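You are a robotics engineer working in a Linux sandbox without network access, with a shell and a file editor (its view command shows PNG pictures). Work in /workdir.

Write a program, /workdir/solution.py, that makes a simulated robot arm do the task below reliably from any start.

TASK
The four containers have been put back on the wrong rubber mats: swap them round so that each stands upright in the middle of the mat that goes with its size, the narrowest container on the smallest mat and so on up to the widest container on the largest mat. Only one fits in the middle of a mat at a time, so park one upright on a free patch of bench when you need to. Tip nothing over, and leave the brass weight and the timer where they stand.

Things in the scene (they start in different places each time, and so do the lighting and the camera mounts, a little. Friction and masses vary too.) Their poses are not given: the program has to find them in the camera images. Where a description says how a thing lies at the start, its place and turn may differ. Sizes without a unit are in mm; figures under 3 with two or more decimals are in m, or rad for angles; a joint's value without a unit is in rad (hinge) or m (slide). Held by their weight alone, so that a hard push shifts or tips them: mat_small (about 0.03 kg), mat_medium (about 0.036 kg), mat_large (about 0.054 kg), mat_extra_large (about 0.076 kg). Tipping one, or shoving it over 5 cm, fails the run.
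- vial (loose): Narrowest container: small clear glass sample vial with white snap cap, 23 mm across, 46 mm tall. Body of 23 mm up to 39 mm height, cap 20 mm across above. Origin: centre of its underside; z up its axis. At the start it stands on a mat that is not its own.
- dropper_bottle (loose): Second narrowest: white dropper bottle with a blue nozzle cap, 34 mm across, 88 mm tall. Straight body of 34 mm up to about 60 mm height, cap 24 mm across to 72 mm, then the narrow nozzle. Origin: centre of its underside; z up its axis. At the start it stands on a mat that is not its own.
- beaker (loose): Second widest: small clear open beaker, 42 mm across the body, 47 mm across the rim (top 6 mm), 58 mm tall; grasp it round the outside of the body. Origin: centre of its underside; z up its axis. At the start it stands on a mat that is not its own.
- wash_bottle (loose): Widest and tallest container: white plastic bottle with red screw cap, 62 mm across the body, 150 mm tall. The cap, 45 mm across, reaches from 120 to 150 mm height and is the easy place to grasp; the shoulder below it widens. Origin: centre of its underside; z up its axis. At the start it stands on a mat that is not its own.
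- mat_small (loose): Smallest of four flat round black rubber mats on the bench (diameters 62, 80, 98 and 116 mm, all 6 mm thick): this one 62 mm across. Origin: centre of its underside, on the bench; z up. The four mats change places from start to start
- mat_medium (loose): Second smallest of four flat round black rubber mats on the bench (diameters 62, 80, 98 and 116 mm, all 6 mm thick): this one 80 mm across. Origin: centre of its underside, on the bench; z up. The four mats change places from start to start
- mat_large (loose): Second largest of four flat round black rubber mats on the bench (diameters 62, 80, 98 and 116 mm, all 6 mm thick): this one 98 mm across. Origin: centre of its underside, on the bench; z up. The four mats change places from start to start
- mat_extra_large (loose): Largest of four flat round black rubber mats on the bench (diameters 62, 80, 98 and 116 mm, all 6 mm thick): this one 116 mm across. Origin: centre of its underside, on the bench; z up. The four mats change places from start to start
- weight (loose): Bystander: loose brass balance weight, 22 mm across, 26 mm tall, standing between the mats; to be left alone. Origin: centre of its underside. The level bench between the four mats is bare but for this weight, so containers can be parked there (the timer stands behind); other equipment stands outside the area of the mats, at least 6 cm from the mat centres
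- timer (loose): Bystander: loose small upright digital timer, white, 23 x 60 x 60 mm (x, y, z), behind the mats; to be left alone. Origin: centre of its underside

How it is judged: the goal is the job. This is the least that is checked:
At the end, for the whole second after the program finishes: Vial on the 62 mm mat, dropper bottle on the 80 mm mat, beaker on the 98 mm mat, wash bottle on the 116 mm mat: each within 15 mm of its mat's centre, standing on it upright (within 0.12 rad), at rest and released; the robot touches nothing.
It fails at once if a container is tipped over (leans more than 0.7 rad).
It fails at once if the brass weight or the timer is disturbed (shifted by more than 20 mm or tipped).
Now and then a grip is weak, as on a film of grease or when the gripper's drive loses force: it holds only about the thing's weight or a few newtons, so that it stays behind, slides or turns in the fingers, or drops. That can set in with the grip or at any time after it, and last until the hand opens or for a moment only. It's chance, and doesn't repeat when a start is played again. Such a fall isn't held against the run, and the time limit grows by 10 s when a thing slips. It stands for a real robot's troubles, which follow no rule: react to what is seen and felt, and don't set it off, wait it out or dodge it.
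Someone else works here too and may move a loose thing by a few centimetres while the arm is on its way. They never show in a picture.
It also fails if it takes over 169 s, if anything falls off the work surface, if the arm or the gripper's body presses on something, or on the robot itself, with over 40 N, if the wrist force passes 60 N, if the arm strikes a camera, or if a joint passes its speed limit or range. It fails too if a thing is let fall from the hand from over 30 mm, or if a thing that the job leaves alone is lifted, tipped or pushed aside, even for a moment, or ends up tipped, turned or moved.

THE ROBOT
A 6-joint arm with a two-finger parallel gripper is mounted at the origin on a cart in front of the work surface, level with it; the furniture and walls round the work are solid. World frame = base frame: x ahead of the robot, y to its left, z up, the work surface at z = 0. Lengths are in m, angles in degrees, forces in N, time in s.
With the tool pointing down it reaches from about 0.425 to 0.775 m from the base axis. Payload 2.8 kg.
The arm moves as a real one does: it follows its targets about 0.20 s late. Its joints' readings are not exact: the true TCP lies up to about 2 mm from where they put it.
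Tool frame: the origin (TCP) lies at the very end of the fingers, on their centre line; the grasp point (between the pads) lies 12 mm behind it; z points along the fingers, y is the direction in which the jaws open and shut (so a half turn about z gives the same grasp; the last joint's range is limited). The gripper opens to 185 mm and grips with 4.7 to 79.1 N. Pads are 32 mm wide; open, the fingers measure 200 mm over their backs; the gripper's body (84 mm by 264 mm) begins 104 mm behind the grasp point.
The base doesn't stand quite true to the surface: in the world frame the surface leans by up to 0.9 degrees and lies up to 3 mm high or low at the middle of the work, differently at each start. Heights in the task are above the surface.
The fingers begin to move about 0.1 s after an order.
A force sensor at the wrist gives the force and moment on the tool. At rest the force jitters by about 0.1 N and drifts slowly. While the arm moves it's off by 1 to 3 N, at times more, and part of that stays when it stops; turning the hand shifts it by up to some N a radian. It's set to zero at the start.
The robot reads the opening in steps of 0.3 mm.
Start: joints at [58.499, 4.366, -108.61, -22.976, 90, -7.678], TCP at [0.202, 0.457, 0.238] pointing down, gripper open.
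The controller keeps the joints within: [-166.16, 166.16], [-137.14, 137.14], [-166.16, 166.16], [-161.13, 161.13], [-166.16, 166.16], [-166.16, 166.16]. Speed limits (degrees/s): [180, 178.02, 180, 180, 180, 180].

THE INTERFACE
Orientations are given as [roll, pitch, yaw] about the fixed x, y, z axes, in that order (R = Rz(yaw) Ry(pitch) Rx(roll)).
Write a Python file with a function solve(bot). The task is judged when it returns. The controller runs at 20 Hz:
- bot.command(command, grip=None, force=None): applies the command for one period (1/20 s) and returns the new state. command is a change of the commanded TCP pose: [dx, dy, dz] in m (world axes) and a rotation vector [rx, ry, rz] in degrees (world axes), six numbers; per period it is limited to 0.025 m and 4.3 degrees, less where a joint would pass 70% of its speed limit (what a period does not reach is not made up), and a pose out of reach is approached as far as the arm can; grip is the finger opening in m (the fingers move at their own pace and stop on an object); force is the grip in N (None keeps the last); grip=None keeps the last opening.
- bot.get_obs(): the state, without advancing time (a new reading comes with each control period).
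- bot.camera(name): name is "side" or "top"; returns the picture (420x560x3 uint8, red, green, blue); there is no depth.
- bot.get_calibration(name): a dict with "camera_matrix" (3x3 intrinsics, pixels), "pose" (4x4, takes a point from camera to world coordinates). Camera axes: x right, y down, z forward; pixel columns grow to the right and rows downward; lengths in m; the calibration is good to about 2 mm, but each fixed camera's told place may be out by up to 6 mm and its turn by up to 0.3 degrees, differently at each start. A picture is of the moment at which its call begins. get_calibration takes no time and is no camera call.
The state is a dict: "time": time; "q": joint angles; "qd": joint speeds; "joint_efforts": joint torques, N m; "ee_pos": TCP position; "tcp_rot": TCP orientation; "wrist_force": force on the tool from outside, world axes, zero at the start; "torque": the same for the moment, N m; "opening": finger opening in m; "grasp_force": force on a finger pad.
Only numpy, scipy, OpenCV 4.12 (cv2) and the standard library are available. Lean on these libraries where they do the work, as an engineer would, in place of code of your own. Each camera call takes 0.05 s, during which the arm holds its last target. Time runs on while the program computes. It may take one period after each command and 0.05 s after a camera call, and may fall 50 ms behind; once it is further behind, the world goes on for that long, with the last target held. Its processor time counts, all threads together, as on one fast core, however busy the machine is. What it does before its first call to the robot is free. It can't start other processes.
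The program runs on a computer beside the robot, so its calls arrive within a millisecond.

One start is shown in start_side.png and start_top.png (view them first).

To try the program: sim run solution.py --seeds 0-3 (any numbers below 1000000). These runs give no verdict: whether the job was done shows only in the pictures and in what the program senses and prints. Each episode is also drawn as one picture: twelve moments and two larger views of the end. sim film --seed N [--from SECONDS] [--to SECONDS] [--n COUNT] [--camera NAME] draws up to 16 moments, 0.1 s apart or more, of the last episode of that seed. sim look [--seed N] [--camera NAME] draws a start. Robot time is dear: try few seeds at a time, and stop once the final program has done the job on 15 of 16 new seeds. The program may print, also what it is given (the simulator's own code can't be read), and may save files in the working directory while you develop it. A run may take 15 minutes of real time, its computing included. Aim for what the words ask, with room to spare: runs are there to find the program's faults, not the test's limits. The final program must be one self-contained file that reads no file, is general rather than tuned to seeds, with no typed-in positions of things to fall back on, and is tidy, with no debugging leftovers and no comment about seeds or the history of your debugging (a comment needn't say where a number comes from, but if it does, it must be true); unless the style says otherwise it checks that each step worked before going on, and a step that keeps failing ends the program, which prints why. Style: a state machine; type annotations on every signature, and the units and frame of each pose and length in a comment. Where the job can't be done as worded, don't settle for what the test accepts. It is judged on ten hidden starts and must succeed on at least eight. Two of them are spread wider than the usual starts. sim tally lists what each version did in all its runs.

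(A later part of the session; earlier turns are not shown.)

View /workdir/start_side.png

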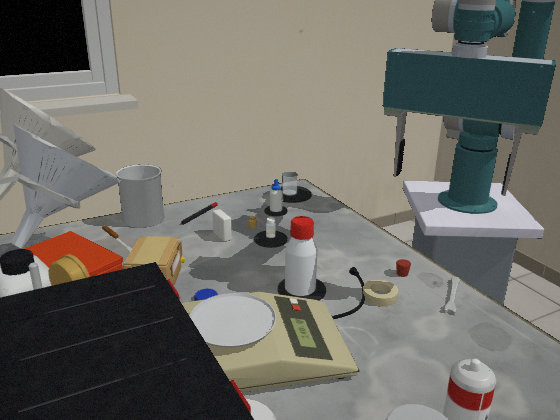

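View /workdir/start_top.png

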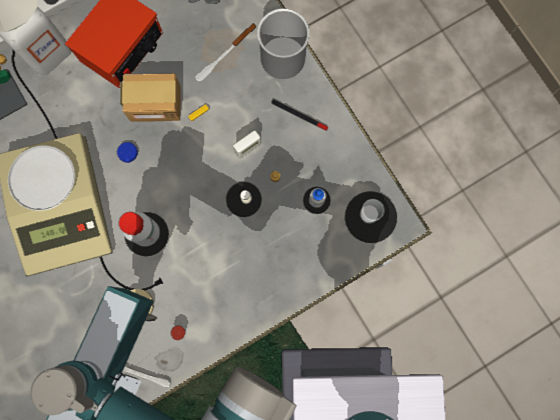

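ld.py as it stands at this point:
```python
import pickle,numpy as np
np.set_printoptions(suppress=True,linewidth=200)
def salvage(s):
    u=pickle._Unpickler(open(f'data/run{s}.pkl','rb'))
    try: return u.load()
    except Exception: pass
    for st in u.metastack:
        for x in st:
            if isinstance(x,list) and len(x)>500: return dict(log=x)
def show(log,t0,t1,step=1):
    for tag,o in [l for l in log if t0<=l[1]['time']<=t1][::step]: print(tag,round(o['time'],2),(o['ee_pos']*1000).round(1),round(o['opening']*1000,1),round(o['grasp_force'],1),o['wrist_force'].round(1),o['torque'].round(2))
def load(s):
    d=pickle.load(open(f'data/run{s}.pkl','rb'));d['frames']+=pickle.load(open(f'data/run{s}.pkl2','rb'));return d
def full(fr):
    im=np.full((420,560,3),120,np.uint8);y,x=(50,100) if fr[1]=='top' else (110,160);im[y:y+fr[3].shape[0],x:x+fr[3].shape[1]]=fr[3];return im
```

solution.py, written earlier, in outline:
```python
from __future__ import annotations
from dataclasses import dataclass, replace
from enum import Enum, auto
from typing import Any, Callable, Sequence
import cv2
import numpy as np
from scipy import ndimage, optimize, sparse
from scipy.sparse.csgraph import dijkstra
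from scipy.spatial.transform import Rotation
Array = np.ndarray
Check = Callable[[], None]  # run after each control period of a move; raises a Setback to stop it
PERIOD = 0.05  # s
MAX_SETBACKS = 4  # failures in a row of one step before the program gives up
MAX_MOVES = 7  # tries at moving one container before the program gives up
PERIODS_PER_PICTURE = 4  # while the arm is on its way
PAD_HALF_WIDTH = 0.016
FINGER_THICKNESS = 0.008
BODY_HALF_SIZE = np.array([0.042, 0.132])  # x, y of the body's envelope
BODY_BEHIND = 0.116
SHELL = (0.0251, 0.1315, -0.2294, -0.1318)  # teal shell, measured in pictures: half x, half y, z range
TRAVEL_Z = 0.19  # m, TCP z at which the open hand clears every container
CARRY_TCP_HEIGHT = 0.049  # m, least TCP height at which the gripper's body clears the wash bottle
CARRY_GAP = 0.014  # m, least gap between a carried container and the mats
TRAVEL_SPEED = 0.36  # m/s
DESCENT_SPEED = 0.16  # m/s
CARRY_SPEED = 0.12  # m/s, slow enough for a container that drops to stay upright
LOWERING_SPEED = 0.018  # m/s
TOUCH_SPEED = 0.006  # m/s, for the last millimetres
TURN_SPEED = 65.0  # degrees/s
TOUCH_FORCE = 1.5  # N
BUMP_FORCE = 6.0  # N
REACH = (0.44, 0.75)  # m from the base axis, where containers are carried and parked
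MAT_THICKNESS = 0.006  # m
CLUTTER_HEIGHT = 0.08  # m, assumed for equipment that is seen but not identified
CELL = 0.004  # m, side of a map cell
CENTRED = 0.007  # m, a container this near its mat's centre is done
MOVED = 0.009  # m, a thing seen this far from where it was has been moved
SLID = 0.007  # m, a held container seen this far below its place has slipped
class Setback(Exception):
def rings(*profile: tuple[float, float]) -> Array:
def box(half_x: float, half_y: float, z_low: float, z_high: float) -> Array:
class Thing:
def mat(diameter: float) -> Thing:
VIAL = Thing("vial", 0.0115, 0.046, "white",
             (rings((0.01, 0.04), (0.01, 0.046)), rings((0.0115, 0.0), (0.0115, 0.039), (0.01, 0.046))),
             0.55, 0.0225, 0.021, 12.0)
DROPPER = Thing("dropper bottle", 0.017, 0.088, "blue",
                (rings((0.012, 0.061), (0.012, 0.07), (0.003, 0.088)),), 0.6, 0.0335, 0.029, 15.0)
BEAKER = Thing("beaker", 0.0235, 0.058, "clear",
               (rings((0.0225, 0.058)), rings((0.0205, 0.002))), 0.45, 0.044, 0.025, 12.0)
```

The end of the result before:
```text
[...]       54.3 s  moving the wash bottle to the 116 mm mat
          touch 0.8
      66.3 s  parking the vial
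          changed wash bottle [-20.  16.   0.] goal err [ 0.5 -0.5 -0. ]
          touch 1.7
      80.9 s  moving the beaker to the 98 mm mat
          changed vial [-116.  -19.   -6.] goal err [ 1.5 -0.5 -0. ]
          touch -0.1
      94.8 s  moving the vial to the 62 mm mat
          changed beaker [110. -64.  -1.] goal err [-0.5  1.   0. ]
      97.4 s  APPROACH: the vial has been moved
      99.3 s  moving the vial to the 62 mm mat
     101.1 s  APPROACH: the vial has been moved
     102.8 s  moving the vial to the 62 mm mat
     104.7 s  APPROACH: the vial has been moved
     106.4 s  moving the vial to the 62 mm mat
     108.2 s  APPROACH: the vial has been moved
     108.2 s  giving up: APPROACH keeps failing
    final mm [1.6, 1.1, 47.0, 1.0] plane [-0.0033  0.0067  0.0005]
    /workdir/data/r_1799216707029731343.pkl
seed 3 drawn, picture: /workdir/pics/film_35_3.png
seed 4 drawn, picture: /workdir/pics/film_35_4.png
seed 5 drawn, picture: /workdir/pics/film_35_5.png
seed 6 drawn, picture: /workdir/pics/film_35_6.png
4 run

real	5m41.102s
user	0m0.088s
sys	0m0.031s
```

```bash
cd /workdir; cat > rp.py <<'E'
from ld import *
import solution as S, cv2, sys
from solution import *
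TH={t.name:t for t in (*MATS,*HOME,WEIGHT,TIMER)}
class B:
    def __init__(s,d): s.d=d; s.im={}
    def get_calibration(s,n): return s.d['cams'][n][0]
    def camera(s,n): return s.im[n]
def replay(seed):
    d=load(seed);bot=B(d);b=Bench(bot);b.plane=d['plane'];b.colours=d['colours']
    for n,c in b.cameras.items(): c.eye,c.matrix=d['cams'][n][1:]
    k=0
    for fr in d['frames']:
        tag,n,o,_,name=fr;bot.im[n]=full(fr)
        if tag=='survey' and n=='side':
            b.scene={TH[a]:v for a,v in d['scenes'][k][1].items()};k+=1
            b.views={m:b.look(m) for m in b.cameras};b.find_things()
        elif tag in('approach','carry'): yield b,fr,b.look(n),TH[name]
E
cat > t6.py <<'E'
from rp import *
ims=[]
for sd in (4,5,6):
    for b,fr,v,th in replay(sd):
        sc=dict(b.scene);m=b.spot_move(fr[1],v,th if fr[0]=='carry' else None)
        if m:
            cam=v.camera;print(sd,fr[0],fr[1],round(fr[2]['time'],1),m.name,((b.scene[m]-sc[m])*1000).round(),v.best(m,b.scene[m][None])[1],b.views[fr[1]].pinpoint(m,sc[m])[1])
            u=cam.project(sc[m]+[0,0,.03]).astype(int)-35;im=cv2.resize(full(fr)[u[1]:u[1]+70,u[0]:u[0]+70,::-1],None,fx=5,fy=5,interpolation=cv2.INTER_CUBIC)
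            for c,col in((sc[m],(0,255,0)),(b.scene[m],(0,0,255))):
                for q in m.solids:
                    for p in cam.project(cam.outline(q+c,20)[0]): cv2.circle(im,tuple(((p-u+.5)*5-.5).astype(int)),1,col,-1)
            ims.append(im)
        b.scene=sc
ims+=[ims[0]*0]*(-len(ims)%5);cv2.imwrite('m.png',np.vstack([np.hstack(ims[i:i+5]) for i in range(0,len(ims),5)]))
show(load(4)['log'],11.3,13.0);show(load(3)['log'],13.2,15.5);show(load(6)['log'],30.1,33)
E
python3 t6.py
```

View /workdir/m.png

```text
4 carry side 38.5 beaker [-26.  20.   0.] 0.5122960805892944 0.36889129877090454
4 carry side 48.5 beaker [-36.  32.   0.] 0.5166666507720947 0.3420909643173218
4 carry side 58.6 beaker [-36.  16.   0.] 0.5087112188339233 0.31790250539779663
4 carry side 68.3 beaker [-36.  32.   0.] 0.5024285316467285 0.3248317539691925
4 carry side 79.0 beaker [ 16. -34.  -0.] 0.5632839798927307 0.27483314275741577
4 carry side 104.7 beaker [16. 14. -0.] 0.5181400775909424 0.13148435950279236
4 carry side 114.7 beaker [ 14. -32.  -0.] 0.543035626411438 0.12428636848926544
5 carry side 40.2 vial [-48. -60.  -1.] 0.5307723879814148 0.3244509994983673
5 carry side 51.2 vial [-50. -54.  -1.] 0.5659955739974976 0.3208622932434082
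6 approach top 52.1 vial [-30. -42.  -0.] 0.72884601354599 0.9295299053192139
6 approach top 97.1 vial [16. 10.  0.] 0.7509641051292419 0.7730088233947754
6 approach top 100.8 vial [ 2. 56.  0.] 0.724173903465271 0.7721209526062012
6 approach top 104.4 vial [ 2. 56.  0.] 0.7277857661247253 0.7734410762786865
6 approach top 107.9 vial [ 2. 56.  0.] 0.7260655760765076 0.7718203663825989
grasp 11.32 [593.3 113.   37.6] 75.2 0.0 [ 0.7 -0.7  0.1] [-0.03 -0.01  0.01]
grasp 11.37 [593.3 113.   37.6] 65.8 0.0 [ 0.6 -0.7  0.2] [-0.03 -0.01 -0.01]
grasp 11.42 [593.3 113.   37.6] 56.5 0.0 [ 0.5 -0.6  0.1] [-0.02 -0.01  0.  ]
grasp 11.47 [593.3 113.   37.6] 50.5 0.0 [ 0.7 -0.8  0.3] [-0.03 -0.01 -0.  ]
grasp 11.52 [593.3 113.   37.6] 46.8 0.0 [ 0.8 -0.6  0. ] [-0.03 -0.01 -0.  ]
grasp 11.57 [593.3 113.   37.6] 43.7 0.0 [ 0.7 -0.8  0.1] [-0.03 -0.03  0.01]
grasp 11.62 [593.3 113.   37.6] 40.9 0.0 [ 0.8 -0.7  0. ] [-0.04 -0.02  0.  ]
grasp 11.67 [593.3 113.   37.6] 38.1 0.0 [ 0.8 -0.5  0.1] [-0.03 -0.02  0.  ]
grasp 11.72 [593.3 113.   37.6] 35.3 0.0 [ 0.8 -0.6  0. ] [-0.04 -0.03  0.  ]
grasp 11.77 [593.3 113.   37.6] 33.1 15.0 [-2.1 -1.1  5.3] [-0.05  0.64  0.  ]
grasp 11.82 [593.3 112.9  37.7] 33.1 15.0 [-1.9 -0.7  4.6] [0.02 0.74 0.  ]
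grasp 11.87 [593.3 112.9  37.6] 33.1 15.0 [-2.  -0.4  4.7] [0.06 0.75 0.  ]
grasp 11.92 [593.3 112.9  37.7] 33.1 15.0 [-2.1 -0.4  4.7] [0.05 0.74 0.01]
grasp 11.97 [593.3 112.9  37.6] 33.1 15.0 [-2.1 -0.5  4.7] [0.06 0.76 0.  ]
grasp 12.02 [593.3 112.9  37.6] 33.1 15.0 [-2.  -0.3  4.8] [ 0.05  0.76 -0.  ]
carry 12.07 [593.3 112.9  37.7] 33.1 15.0 [-2.  -0.2  4.7] [ 0.05  0.74 -0.  ]
carry 12.17 [593.3 112.9  37.6] 33.1 15.0 [-1.9 -0.5  4.8] [0.06 0.75 0.01]
carry 12.22 [593.3 112.9  37.6] 33.1 15.0 [-2.  -0.3  4.7] [0.05 0.76 0.01]
carry 12.27 [593.3 112.9  37.6] 33.1 15.0 [-2.  -0.4  4.7] [ 0.05  0.74 -0.01]
carry 12.32 [593.3 112.9  37.6] 33.1 15.0 [-2.2 -0.3  4.7] [0.05 0.74 0.01]
carry 12.42 [592.5 112.8  37.8] 33.1 15.0 [ 0.6 -0.7 -0.8] [-0.02 -0.    0.  ]
carry 12.47 [591.9 112.8  38.5] 33.1 15.0 [ 0.6 -0.8 -0.7] [-0.01 -0.    0.  ]
carry 12.52 [591.9 112.8  39.7] 33.1 15.0 [ 0.9 -0.8  0.4] [-0.03 -0.03  0.01]
carry 12.57 [592.  112.8  40. ] 33.1 15.0 [ 0.7 -0.7 -0.8] [-0.03 -0.02 -0.  ]
carry 12.62 [592.  112.8  40. ] 33.1 15.0 [ 0.9 -0.6 -0. ] [-0.02 -0.03  0.  ]
carry 12.67 [592.2 112.8  40.1] 33.1 15.0 [ 0.7 -0.6 -0.5] [-0.03 -0.01  0.01]
set_down 12.72 [592.8 112.9  40.6] 33.1 15.0 [ 0.6 -0.6 -0.2] [-0.02 -0.03 -0.  ]
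set_down 12.77 [593.2 112.9  40.8] 33.1 15.0 [ 0.9 -0.8 -0. ] [-0.03 -0.03  0.01]
set_down 12.82 [593.4 112.9  40.6] 33.1 15.0 [ 1.  -0.7 -0.2] [-0.02 -0.02  0.  ]
set_down 12.87 [593.5 112.9  40.1] 33.1 15.0 [ 0.9 -0.8 -0.3] [-0.02 -0.02 -0.01]
set_down 12.92 [593.6 112.9  39.6] 33.1 15.0 [ 0.6 -0.9 -0.3] [-0.03 -0.02 -0.  ]
set_down 12.97 [593.6 112.9  39.1] 33.1 15.0 [ 0.8 -0.8 -0.1] [-0.04 -0.02  0.01]
carry 13.25 [479.4 -15.   42.9] 33.1 15.0 [-0.3  0.1 -0.6] [-0.02  0.02 -0.  ]
carry 13.3 [479.4 -15.   43. ] 33.1 15.0 [-0.4  0.1 -0.6] [-0.02  0.01  0.01]
carry 13.35 [479.5 -15.   43. ] 33.1 15.0 [-0.3 -0.  -0.4] [ 0.01 -0.01  0.01]
carry 13.4 [479.5 -15.   43.1] 33.1 15.0 [-0.3  0.1 -0.6] [ 0.    0.01 -0.  ]
carry 13.5 [479.7 -15.1  43.2] 33.1 15.0 [-0.2  0.3 -0.7] [-0.01  0.01  0.01]
carry 13.55 [480.  -14.8  43.3] 33.1 15.0 [-0.6 -0.7 -0.9] [-0.07  0.02 -0.  ]
carry 13.6 [480.3 -13.3  43.4] 33.4 8.4 [-0.5 -1.  -1.5] [-0.08  0.02  0.01]
carry 13.65 [480.9 -10.6  43.7] 33.4 2.6 [ 0.  -0.1 -0.7] [-0.03  0.01  0.01]
carry 13.7 [481.4  -8.1  43.9] 33.1 15.0 [-0.3  2.1 -0.3] [ 0.2  -0.03 -0.  ]
carry 13.75 [481.5  -8.   43.9] 33.1 15.0 [-0.5 -0.5 -0.2] [-0.04 -0.01  0.01]
carry 13.8 [481.4  -8.3  43.9] 33.1 15.0 [-0.8  0.4 -0.4] [ 0.05  0.02 -0.  ]
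carry 13.85 [481.4  -9.   44.1] 33.1 15.0 [-0.5 -0.3 -0.7] [-0.02  0.    0.02]
set_down 13.9 [481.5  -9.9  44.4] 33.1 15.0 [-0.5  0.  -0.7] [-0.01  0.   -0.01]
set_down 13.95 [481.5 -10.6  44.5] 33.1 15.0 [-0.4  0.2 -0.4] [-0.02 -0.    0.  ]
set_down 14.0 [481.5 -11.2  44.4] 33.1 15.0 [-0.6  0.2 -0.3] [-0.01  0.    0.  ]
set_down 14.05 [481.5 -11.7  44.4] 33.1 15.0 [-0.6  0.3 -0.3] [-0.01  0.   -0.  ]
set_down 14.1 [481.7 -12.1  44.5] 33.1 15.0 [-1.   0.4 -0.6] [0.   0.04 0.  ]
set_down 14.15 [482.4 -12.4  44.4] 33.1 15.0 [-0.7  0.1 -0.1] [-0.   -0.01 -0.  ]
set_down 14.2 [482.9 -12.7  43.9] 33.1 15.0 [-0.3  0.3 -0.5] [-0.01 -0.01  0.  ]
set_down 14.25 [482.9 -12.9  42.8] 33.1 15.0 [-0.3  0.2 -0.5] [-0.01 -0.02  0.  ]
set_down 14.3 [482.4 -12.9  41.3] 33.1 15.0 [-0.1  0.3 -0.5] [-0.    0.01  0.01]
set_down 14.35 [481.8 -12.9  39.8] 33.1 15.0 [-0.2  0.1 -0.7] [-0.01  0.01 -0.01]
set_down 14.4 [481.4 -12.9  38.5] 33.1 15.0 [-0.4 -0.  -0.6] [0.   0.01 0.  ]
set_down 14.45 [481.1 -12.9  37.3] 33.1 15.0 [-0.5  0.3 -0.7] [-0.01  0.01 -0.  ]
set_down 14.5 [481.  -12.9  36.3] 33.1 15.0 [-0.4  0.4 -0.6] [0.01 0.02 0.01]
set_down 14.55 [480.9 -12.9  35.3] 33.1 15.0 [-0.5  0.2 -0.5] [-0.01  0.01  0.01]
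set_down 14.6 [480.8 -12.9  34.3] 33.1 15.0 [-0.6  0.  -0.5] [-0.01  0.02 -0.  ]
set_down 14.65 [480.7 -12.9  33.4] 33.1 15.0 [-0.4 -0.1 -0.5] [-0.01  0.    0.01]
set_down 14.7 [480.7 -12.9  32.6] 33.1 15.0 [-1.3  0.5  1.5] [0.04 0.09 0.  ]
set_down 14.75 [480.9 -13.   32.4] 33.1 15.0 [-11.1   1.6  18. ] [ 0.29  2.88 -0.02]
set_down 14.8 [481.  -13.   32.3] 33.1 15.1 [-12.1   1.5  20.3] [ 0.33  3.11 -0.01]
set_down 14.85 [481.  -13.   32.3] 33.1 15.1 [-12.2   1.6  20.4] [ 0.33  3.13 -0.01]
set_down 14.9 [480.9 -13.   32.3] 33.1 15.1 [-12.2   1.4  20.3] [ 0.33  3.13 -0.01]
set_down 14.95 [481.  -13.   32.3] 33.1 15.1 [-12.1   1.5  20.4] [ 0.32  3.13 -0.01]
release 15.0 [481.  -13.   32.3] 33.1 15.1 [-12.2   1.5  20.4] [ 0.34  3.13 -0.02]
release 15.05 [481.  -13.   32.3] 33.1 15.1 [-12.1   1.3  20.3] [ 0.32  3.12 -0.  ]
release 15.1 [480.8 -12.9  32.1] 34.6 0.0 [0.4 0.5 0.3] [ 0.05 -0.06 -0.  ]
release 15.15 [480.6 -12.9  31.9] 37.1 0.0 [-0.1  0.2  0.3] [-0.    0.   -0.01]
release 15.2 [480.2 -12.9  31.7] 39.6 0.0 [-0.3 -0.  -0. ] [-0.01  0.01  0.01]
release 15.25 [479.9 -12.8  31.4] 42.4 0.0 [-0.6  0.2 -0.3] [-0.01  0.02 -0.  ]
release 15.3 [479.8 -12.8  31.5] 45.2 0.0 [-0.4  0.1 -0.1] [0.   0.   0.02]
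release 15.35 [479.8 -12.8  31.8] 48.0 0.0 [-0.3  0.2 -0.2] [-0.01  0.01  0.01]
release 15.4 [479.8 -12.8  32. ] 49.0 0.0 [-0.3  0.2 -0.2] [-0.01  0.   -0.  ]
release 15.45 [479.9 -12.8  32.3] 49.3 0.0 [-0.5  0.1 -0.1] [0. 0. 0.]
withdraw 15.5 [479.9 -12.8  32.4] 49.3 0.0 [-0.2  0.2 -0.1] [-0.01  0.01 -0.01]
carry 30.12 [506.2  66.8 145.2] 45.2 20.0 [-1.4 -0.  -1.9] [-0.01  0.03 -0.01]
carry 30.18 [502.9  70.2 145.2] 45.2 20.0 [-1.4  0.3 -2.3] [-0.01  0.02 -0.02]
carry 30.27 [495.4  77.4 145.2] 45.2 20.0 [-1.5  1.1 -1.1] [ 0.06  0.09 -0.01]
carry 30.32 [492.2  80.5 145.2] 45.2 20.0 [-1.6 -0.  -1.3] [ 0.01  0.06 -0.03]
carry 30.38 [489.2  83.6 145.4] 45.2 11.5 [-1.8 -0.1 -1. ] [-0.    0.03 -0.02]
carry 30.43 [486.   86.8 145.4] 45.2 20.0 [-2.4  0.3 -1.4] [ 0.03  0.06 -0.02]
carry 30.48 [483.3  89.1 145.3] 45.2 20.0 [-4.1  2.2 -2.1] [ 0.25  0.36 -0.02]
carry 30.52 [483.3  89.2 145.5] 45.2 20.0 [-2.3 -0.3 -1.6] [-0.07  0.13 -0.01]
carry 30.57 [483.9  88.9 145.8] 45.2 20.0 [-2.5  1.  -2.1] [ 0.06  0.15 -0.01]
carry 30.62 [485.6  88.1 146.5] 45.2 20.0 [-1.9  0.4 -1.9] [ 0.01  0.09 -0.02]
set_down 30.68 [487.3  87.3 147.2] 45.2 20.0 [-1.1  0.8 -1. ] [-0.01 -0.02 -0.03]
set_down 30.73 [488.3  86.5 147.2] 45.2 20.0 [-1.2  0.7 -1.7] [ 0.    0.02 -0.01]
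set_down 30.77 [488.9  85.8 146.8] 45.2 20.0 [-1.2  0.2 -1.2] [ 0.    0.01 -0.02]
set_down 30.82 [488.8  85.3 145.9] 45.2 20.0 [-1.4  0.4 -1.7] [-0.    0.05 -0.01]
set_down 30.88 [488.7  85.  144.8] 45.2 20.0 [-1.4  0.1 -1.5] [ 0.    0.03 -0.02]
set_down 30.93 [488.5  84.6 143.7] 45.2 20.0 [-1.8  0.1 -2.1] [-0.    0.11 -0.02]
set_down 30.98 [489.1  84.5 143.3] 45.2 20.0 [-1.5  0.3 -1.8] [-0.    0.05 -0.02]
set_down 31.02 [490.1  84.4 143.1] 45.2 20.0 [-1.4  0.5 -1.5] [ 0.    0.06 -0.01]
set_down 31.07 [491.   84.3 142.9] 45.2 20.0 [-1.4  0.3 -1.2] [ 0.    0.02 -0.03]
set_down 31.12 [491.4  84.2 142.3] 45.2 20.0 [-1.3  0.3 -1.4] [ 0.01  0.01 -0.01]
set_down 31.18 [491.2  84.2 141.2] 45.2 20.0 [-1.2  0.1 -1.6] [ 0.02  0.04 -0.02]
set_down 31.23 [490.7  84.1 139.8] 45.2 20.0 [-1.6  0.3 -1.7] [-0.    0.06 -0.01]
set_down 31.27 [490.3  84.1 138.5] 45.2 20.0 [-1.4  0.4 -1.9] [ 0.01  0.05 -0.02]
set_down 31.32 [490.   84.  137.4] 45.2 20.0 [-1.6  0.6 -1.5] [ 0.01  0.06 -0.01]
set_down 31.38 [490.1  84.  136.6] 45.2 20.0 [-3.   0.1  7.4] [-0.1   0.74 -0.  ]
set_down 31.43 [490.7  84.  136.4] 45.2 20.1 [-5.3 -0.4 12.2] [-0.24  1.77 -0.  ]
set_down 31.48 [490.9  84.  136.3] 45.2 20.1 [-5.4 -0.7 12.8] [-0.25  1.6  -0.04]
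set_down 31.52 [490.9  84.  136.3] 45.2 20.1 [-5.5 -0.6 12.8] [-0.24  1.58 -0.04]
set_down 31.57 [490.9  84.  136.3] 45.2 20.1 [-5.2 -0.5 12.7] [-0.23  1.58 -0.04]
set_down 31.62 [490.9  84.  136.3] 45.2 20.1 [-5.2 -0.5 13.2] [-0.24  1.49 -0.05]
release 31.68 [490.8  84.  136.3] 45.2 20.1 [-4.3 -0.6 16. ] [-0.25  1.24 -0.05]
release 31.73 [490.8  84.  136.3] 45.2 20.1 [-4.1 -0.5 14.8] [-0.25  1.16 -0.06]
release 31.77 [490.1  84.1 135.7] 46.8 0.1 [-1.3  0.2  0.1] [ 0.   -0.01 -0.02]
release 31.82 [489.6  84.  135.3] 49.0 0.0 [-1.7  0.3  0.2] [ 0.01  0.04 -0.02]
release 31.88 [489.2  84.  135. ] 51.8 0.0 [-1.5  0.4  0.2] [ 0.01  0.04 -0.02]
release 31.93 [488.9  84.  134.8] 54.3 0.0 [-1.8  0.6 -0.2] [ 0.01  0.07 -0.03]
release 31.98 [488.9  84.  134.8] 56.8 0.0 [-1.7  0.5 -0.1] [ 0.01  0.05 -0.03]
release 32.02 [489.2  84.  135. ] 59.6 0.0 [-1.5  0.5  0. ] [ 0.01  0.05 -0.01]
release 32.08 [489.4  84.  135.3] 60.5 0.0 [-1.3  0.5  0.3] [ 0.    0.03 -0.02]
release 32.12 [489.7  84.  135.7] 60.8 0.0 [-1.5  0.6  0.2] [ 0.01  0.03 -0.03]
withdraw 32.17 [489.9  84.  136.1] 60.8 0.0 [-1.6  0.6  0. ] [ 0.01  0.05 -0.02]
withdraw 32.23 [490.   84.  136.4] 60.8 0.0 [-1.4  0.3  0.2] [ 0.01  0.04 -0.02]
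withdraw 32.27 [490.   84.  136.8] 60.8 0.0 [-1.5  0.2 -0.1] [ 0.01  0.04 -0.01]
withdraw 32.33 [489.8  84.  137.5] 61.2 0.0 [-1.5  0.1 -0.1] [ 0.    0.03 -0.02]
withdraw 32.38 [489.4  84.  139. ] 61.2 0.0 [-1.8  0.3 -0.5] [ 0.01  0.04 -0.02]
withdraw 32.42 [489.1  84.  142.1] 61.2 0.0 [-1.7  0.3 -1. ] [ 0.02  0.05 -0.01]
withdraw 32.48 [489.1  84.  147.1] 61.2 0.0 [-1.2  0.7 -1.1] [ 0.01  0.05 -0.02]
withdraw 32.52 [489.3  84.  153.9] 61.2 0.0 [-1.4  0.5 -1.1] [ 0.02  0.06 -0.03]
withdraw 32.58 [489.9  84.  162. ] 61.2 0.0 [-1.5  0.4 -0.5] [ 0.02  0.05 -0.03]
withdraw 32.62 [490.7  84.1 170.2] 61.2 0.0 [-1.   1.1  0.9] [ 0.01  0.04 -0.03]
withdraw 32.67 [491.4  84.1 177.5] 61.2 0.0 [-0.8  0.6  0.8] [ 0.01  0.05 -0.02]
withdraw 32.73 [491.8  84.1 183.1] 61.2 0.0 [-1.5  0.6  0.6] [ 0.01  0.04 -0.01]
withdraw 32.77 [491.8  84.1 186.7] 61.2 0.0 [-1.4  0.5  0.8] [ 0.01  0.03 -0.02]
withdraw 32.83 [491.5  84.1 188.6] 61.2 0.0 [-1.1  1.   0.7] [ 0.01  0.04 -0.02]
withdraw 32.88 [491.   84.1 189.4] 61.2 0.0 [-1.2  0.7  0.3] [ 0.01  0.07 -0.02]
withdraw 32.92 [490.5  84.1 189.5] 61.2 0.0 [-1.4  0.8 -0.1] [ 0.01  0.05 -0.02]
withdraw 32.98 [490.2  84.  189.6] 61.2 0.0 [-1.5  0.4 -0. ] [ 0.02  0.05 -0.02]
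```

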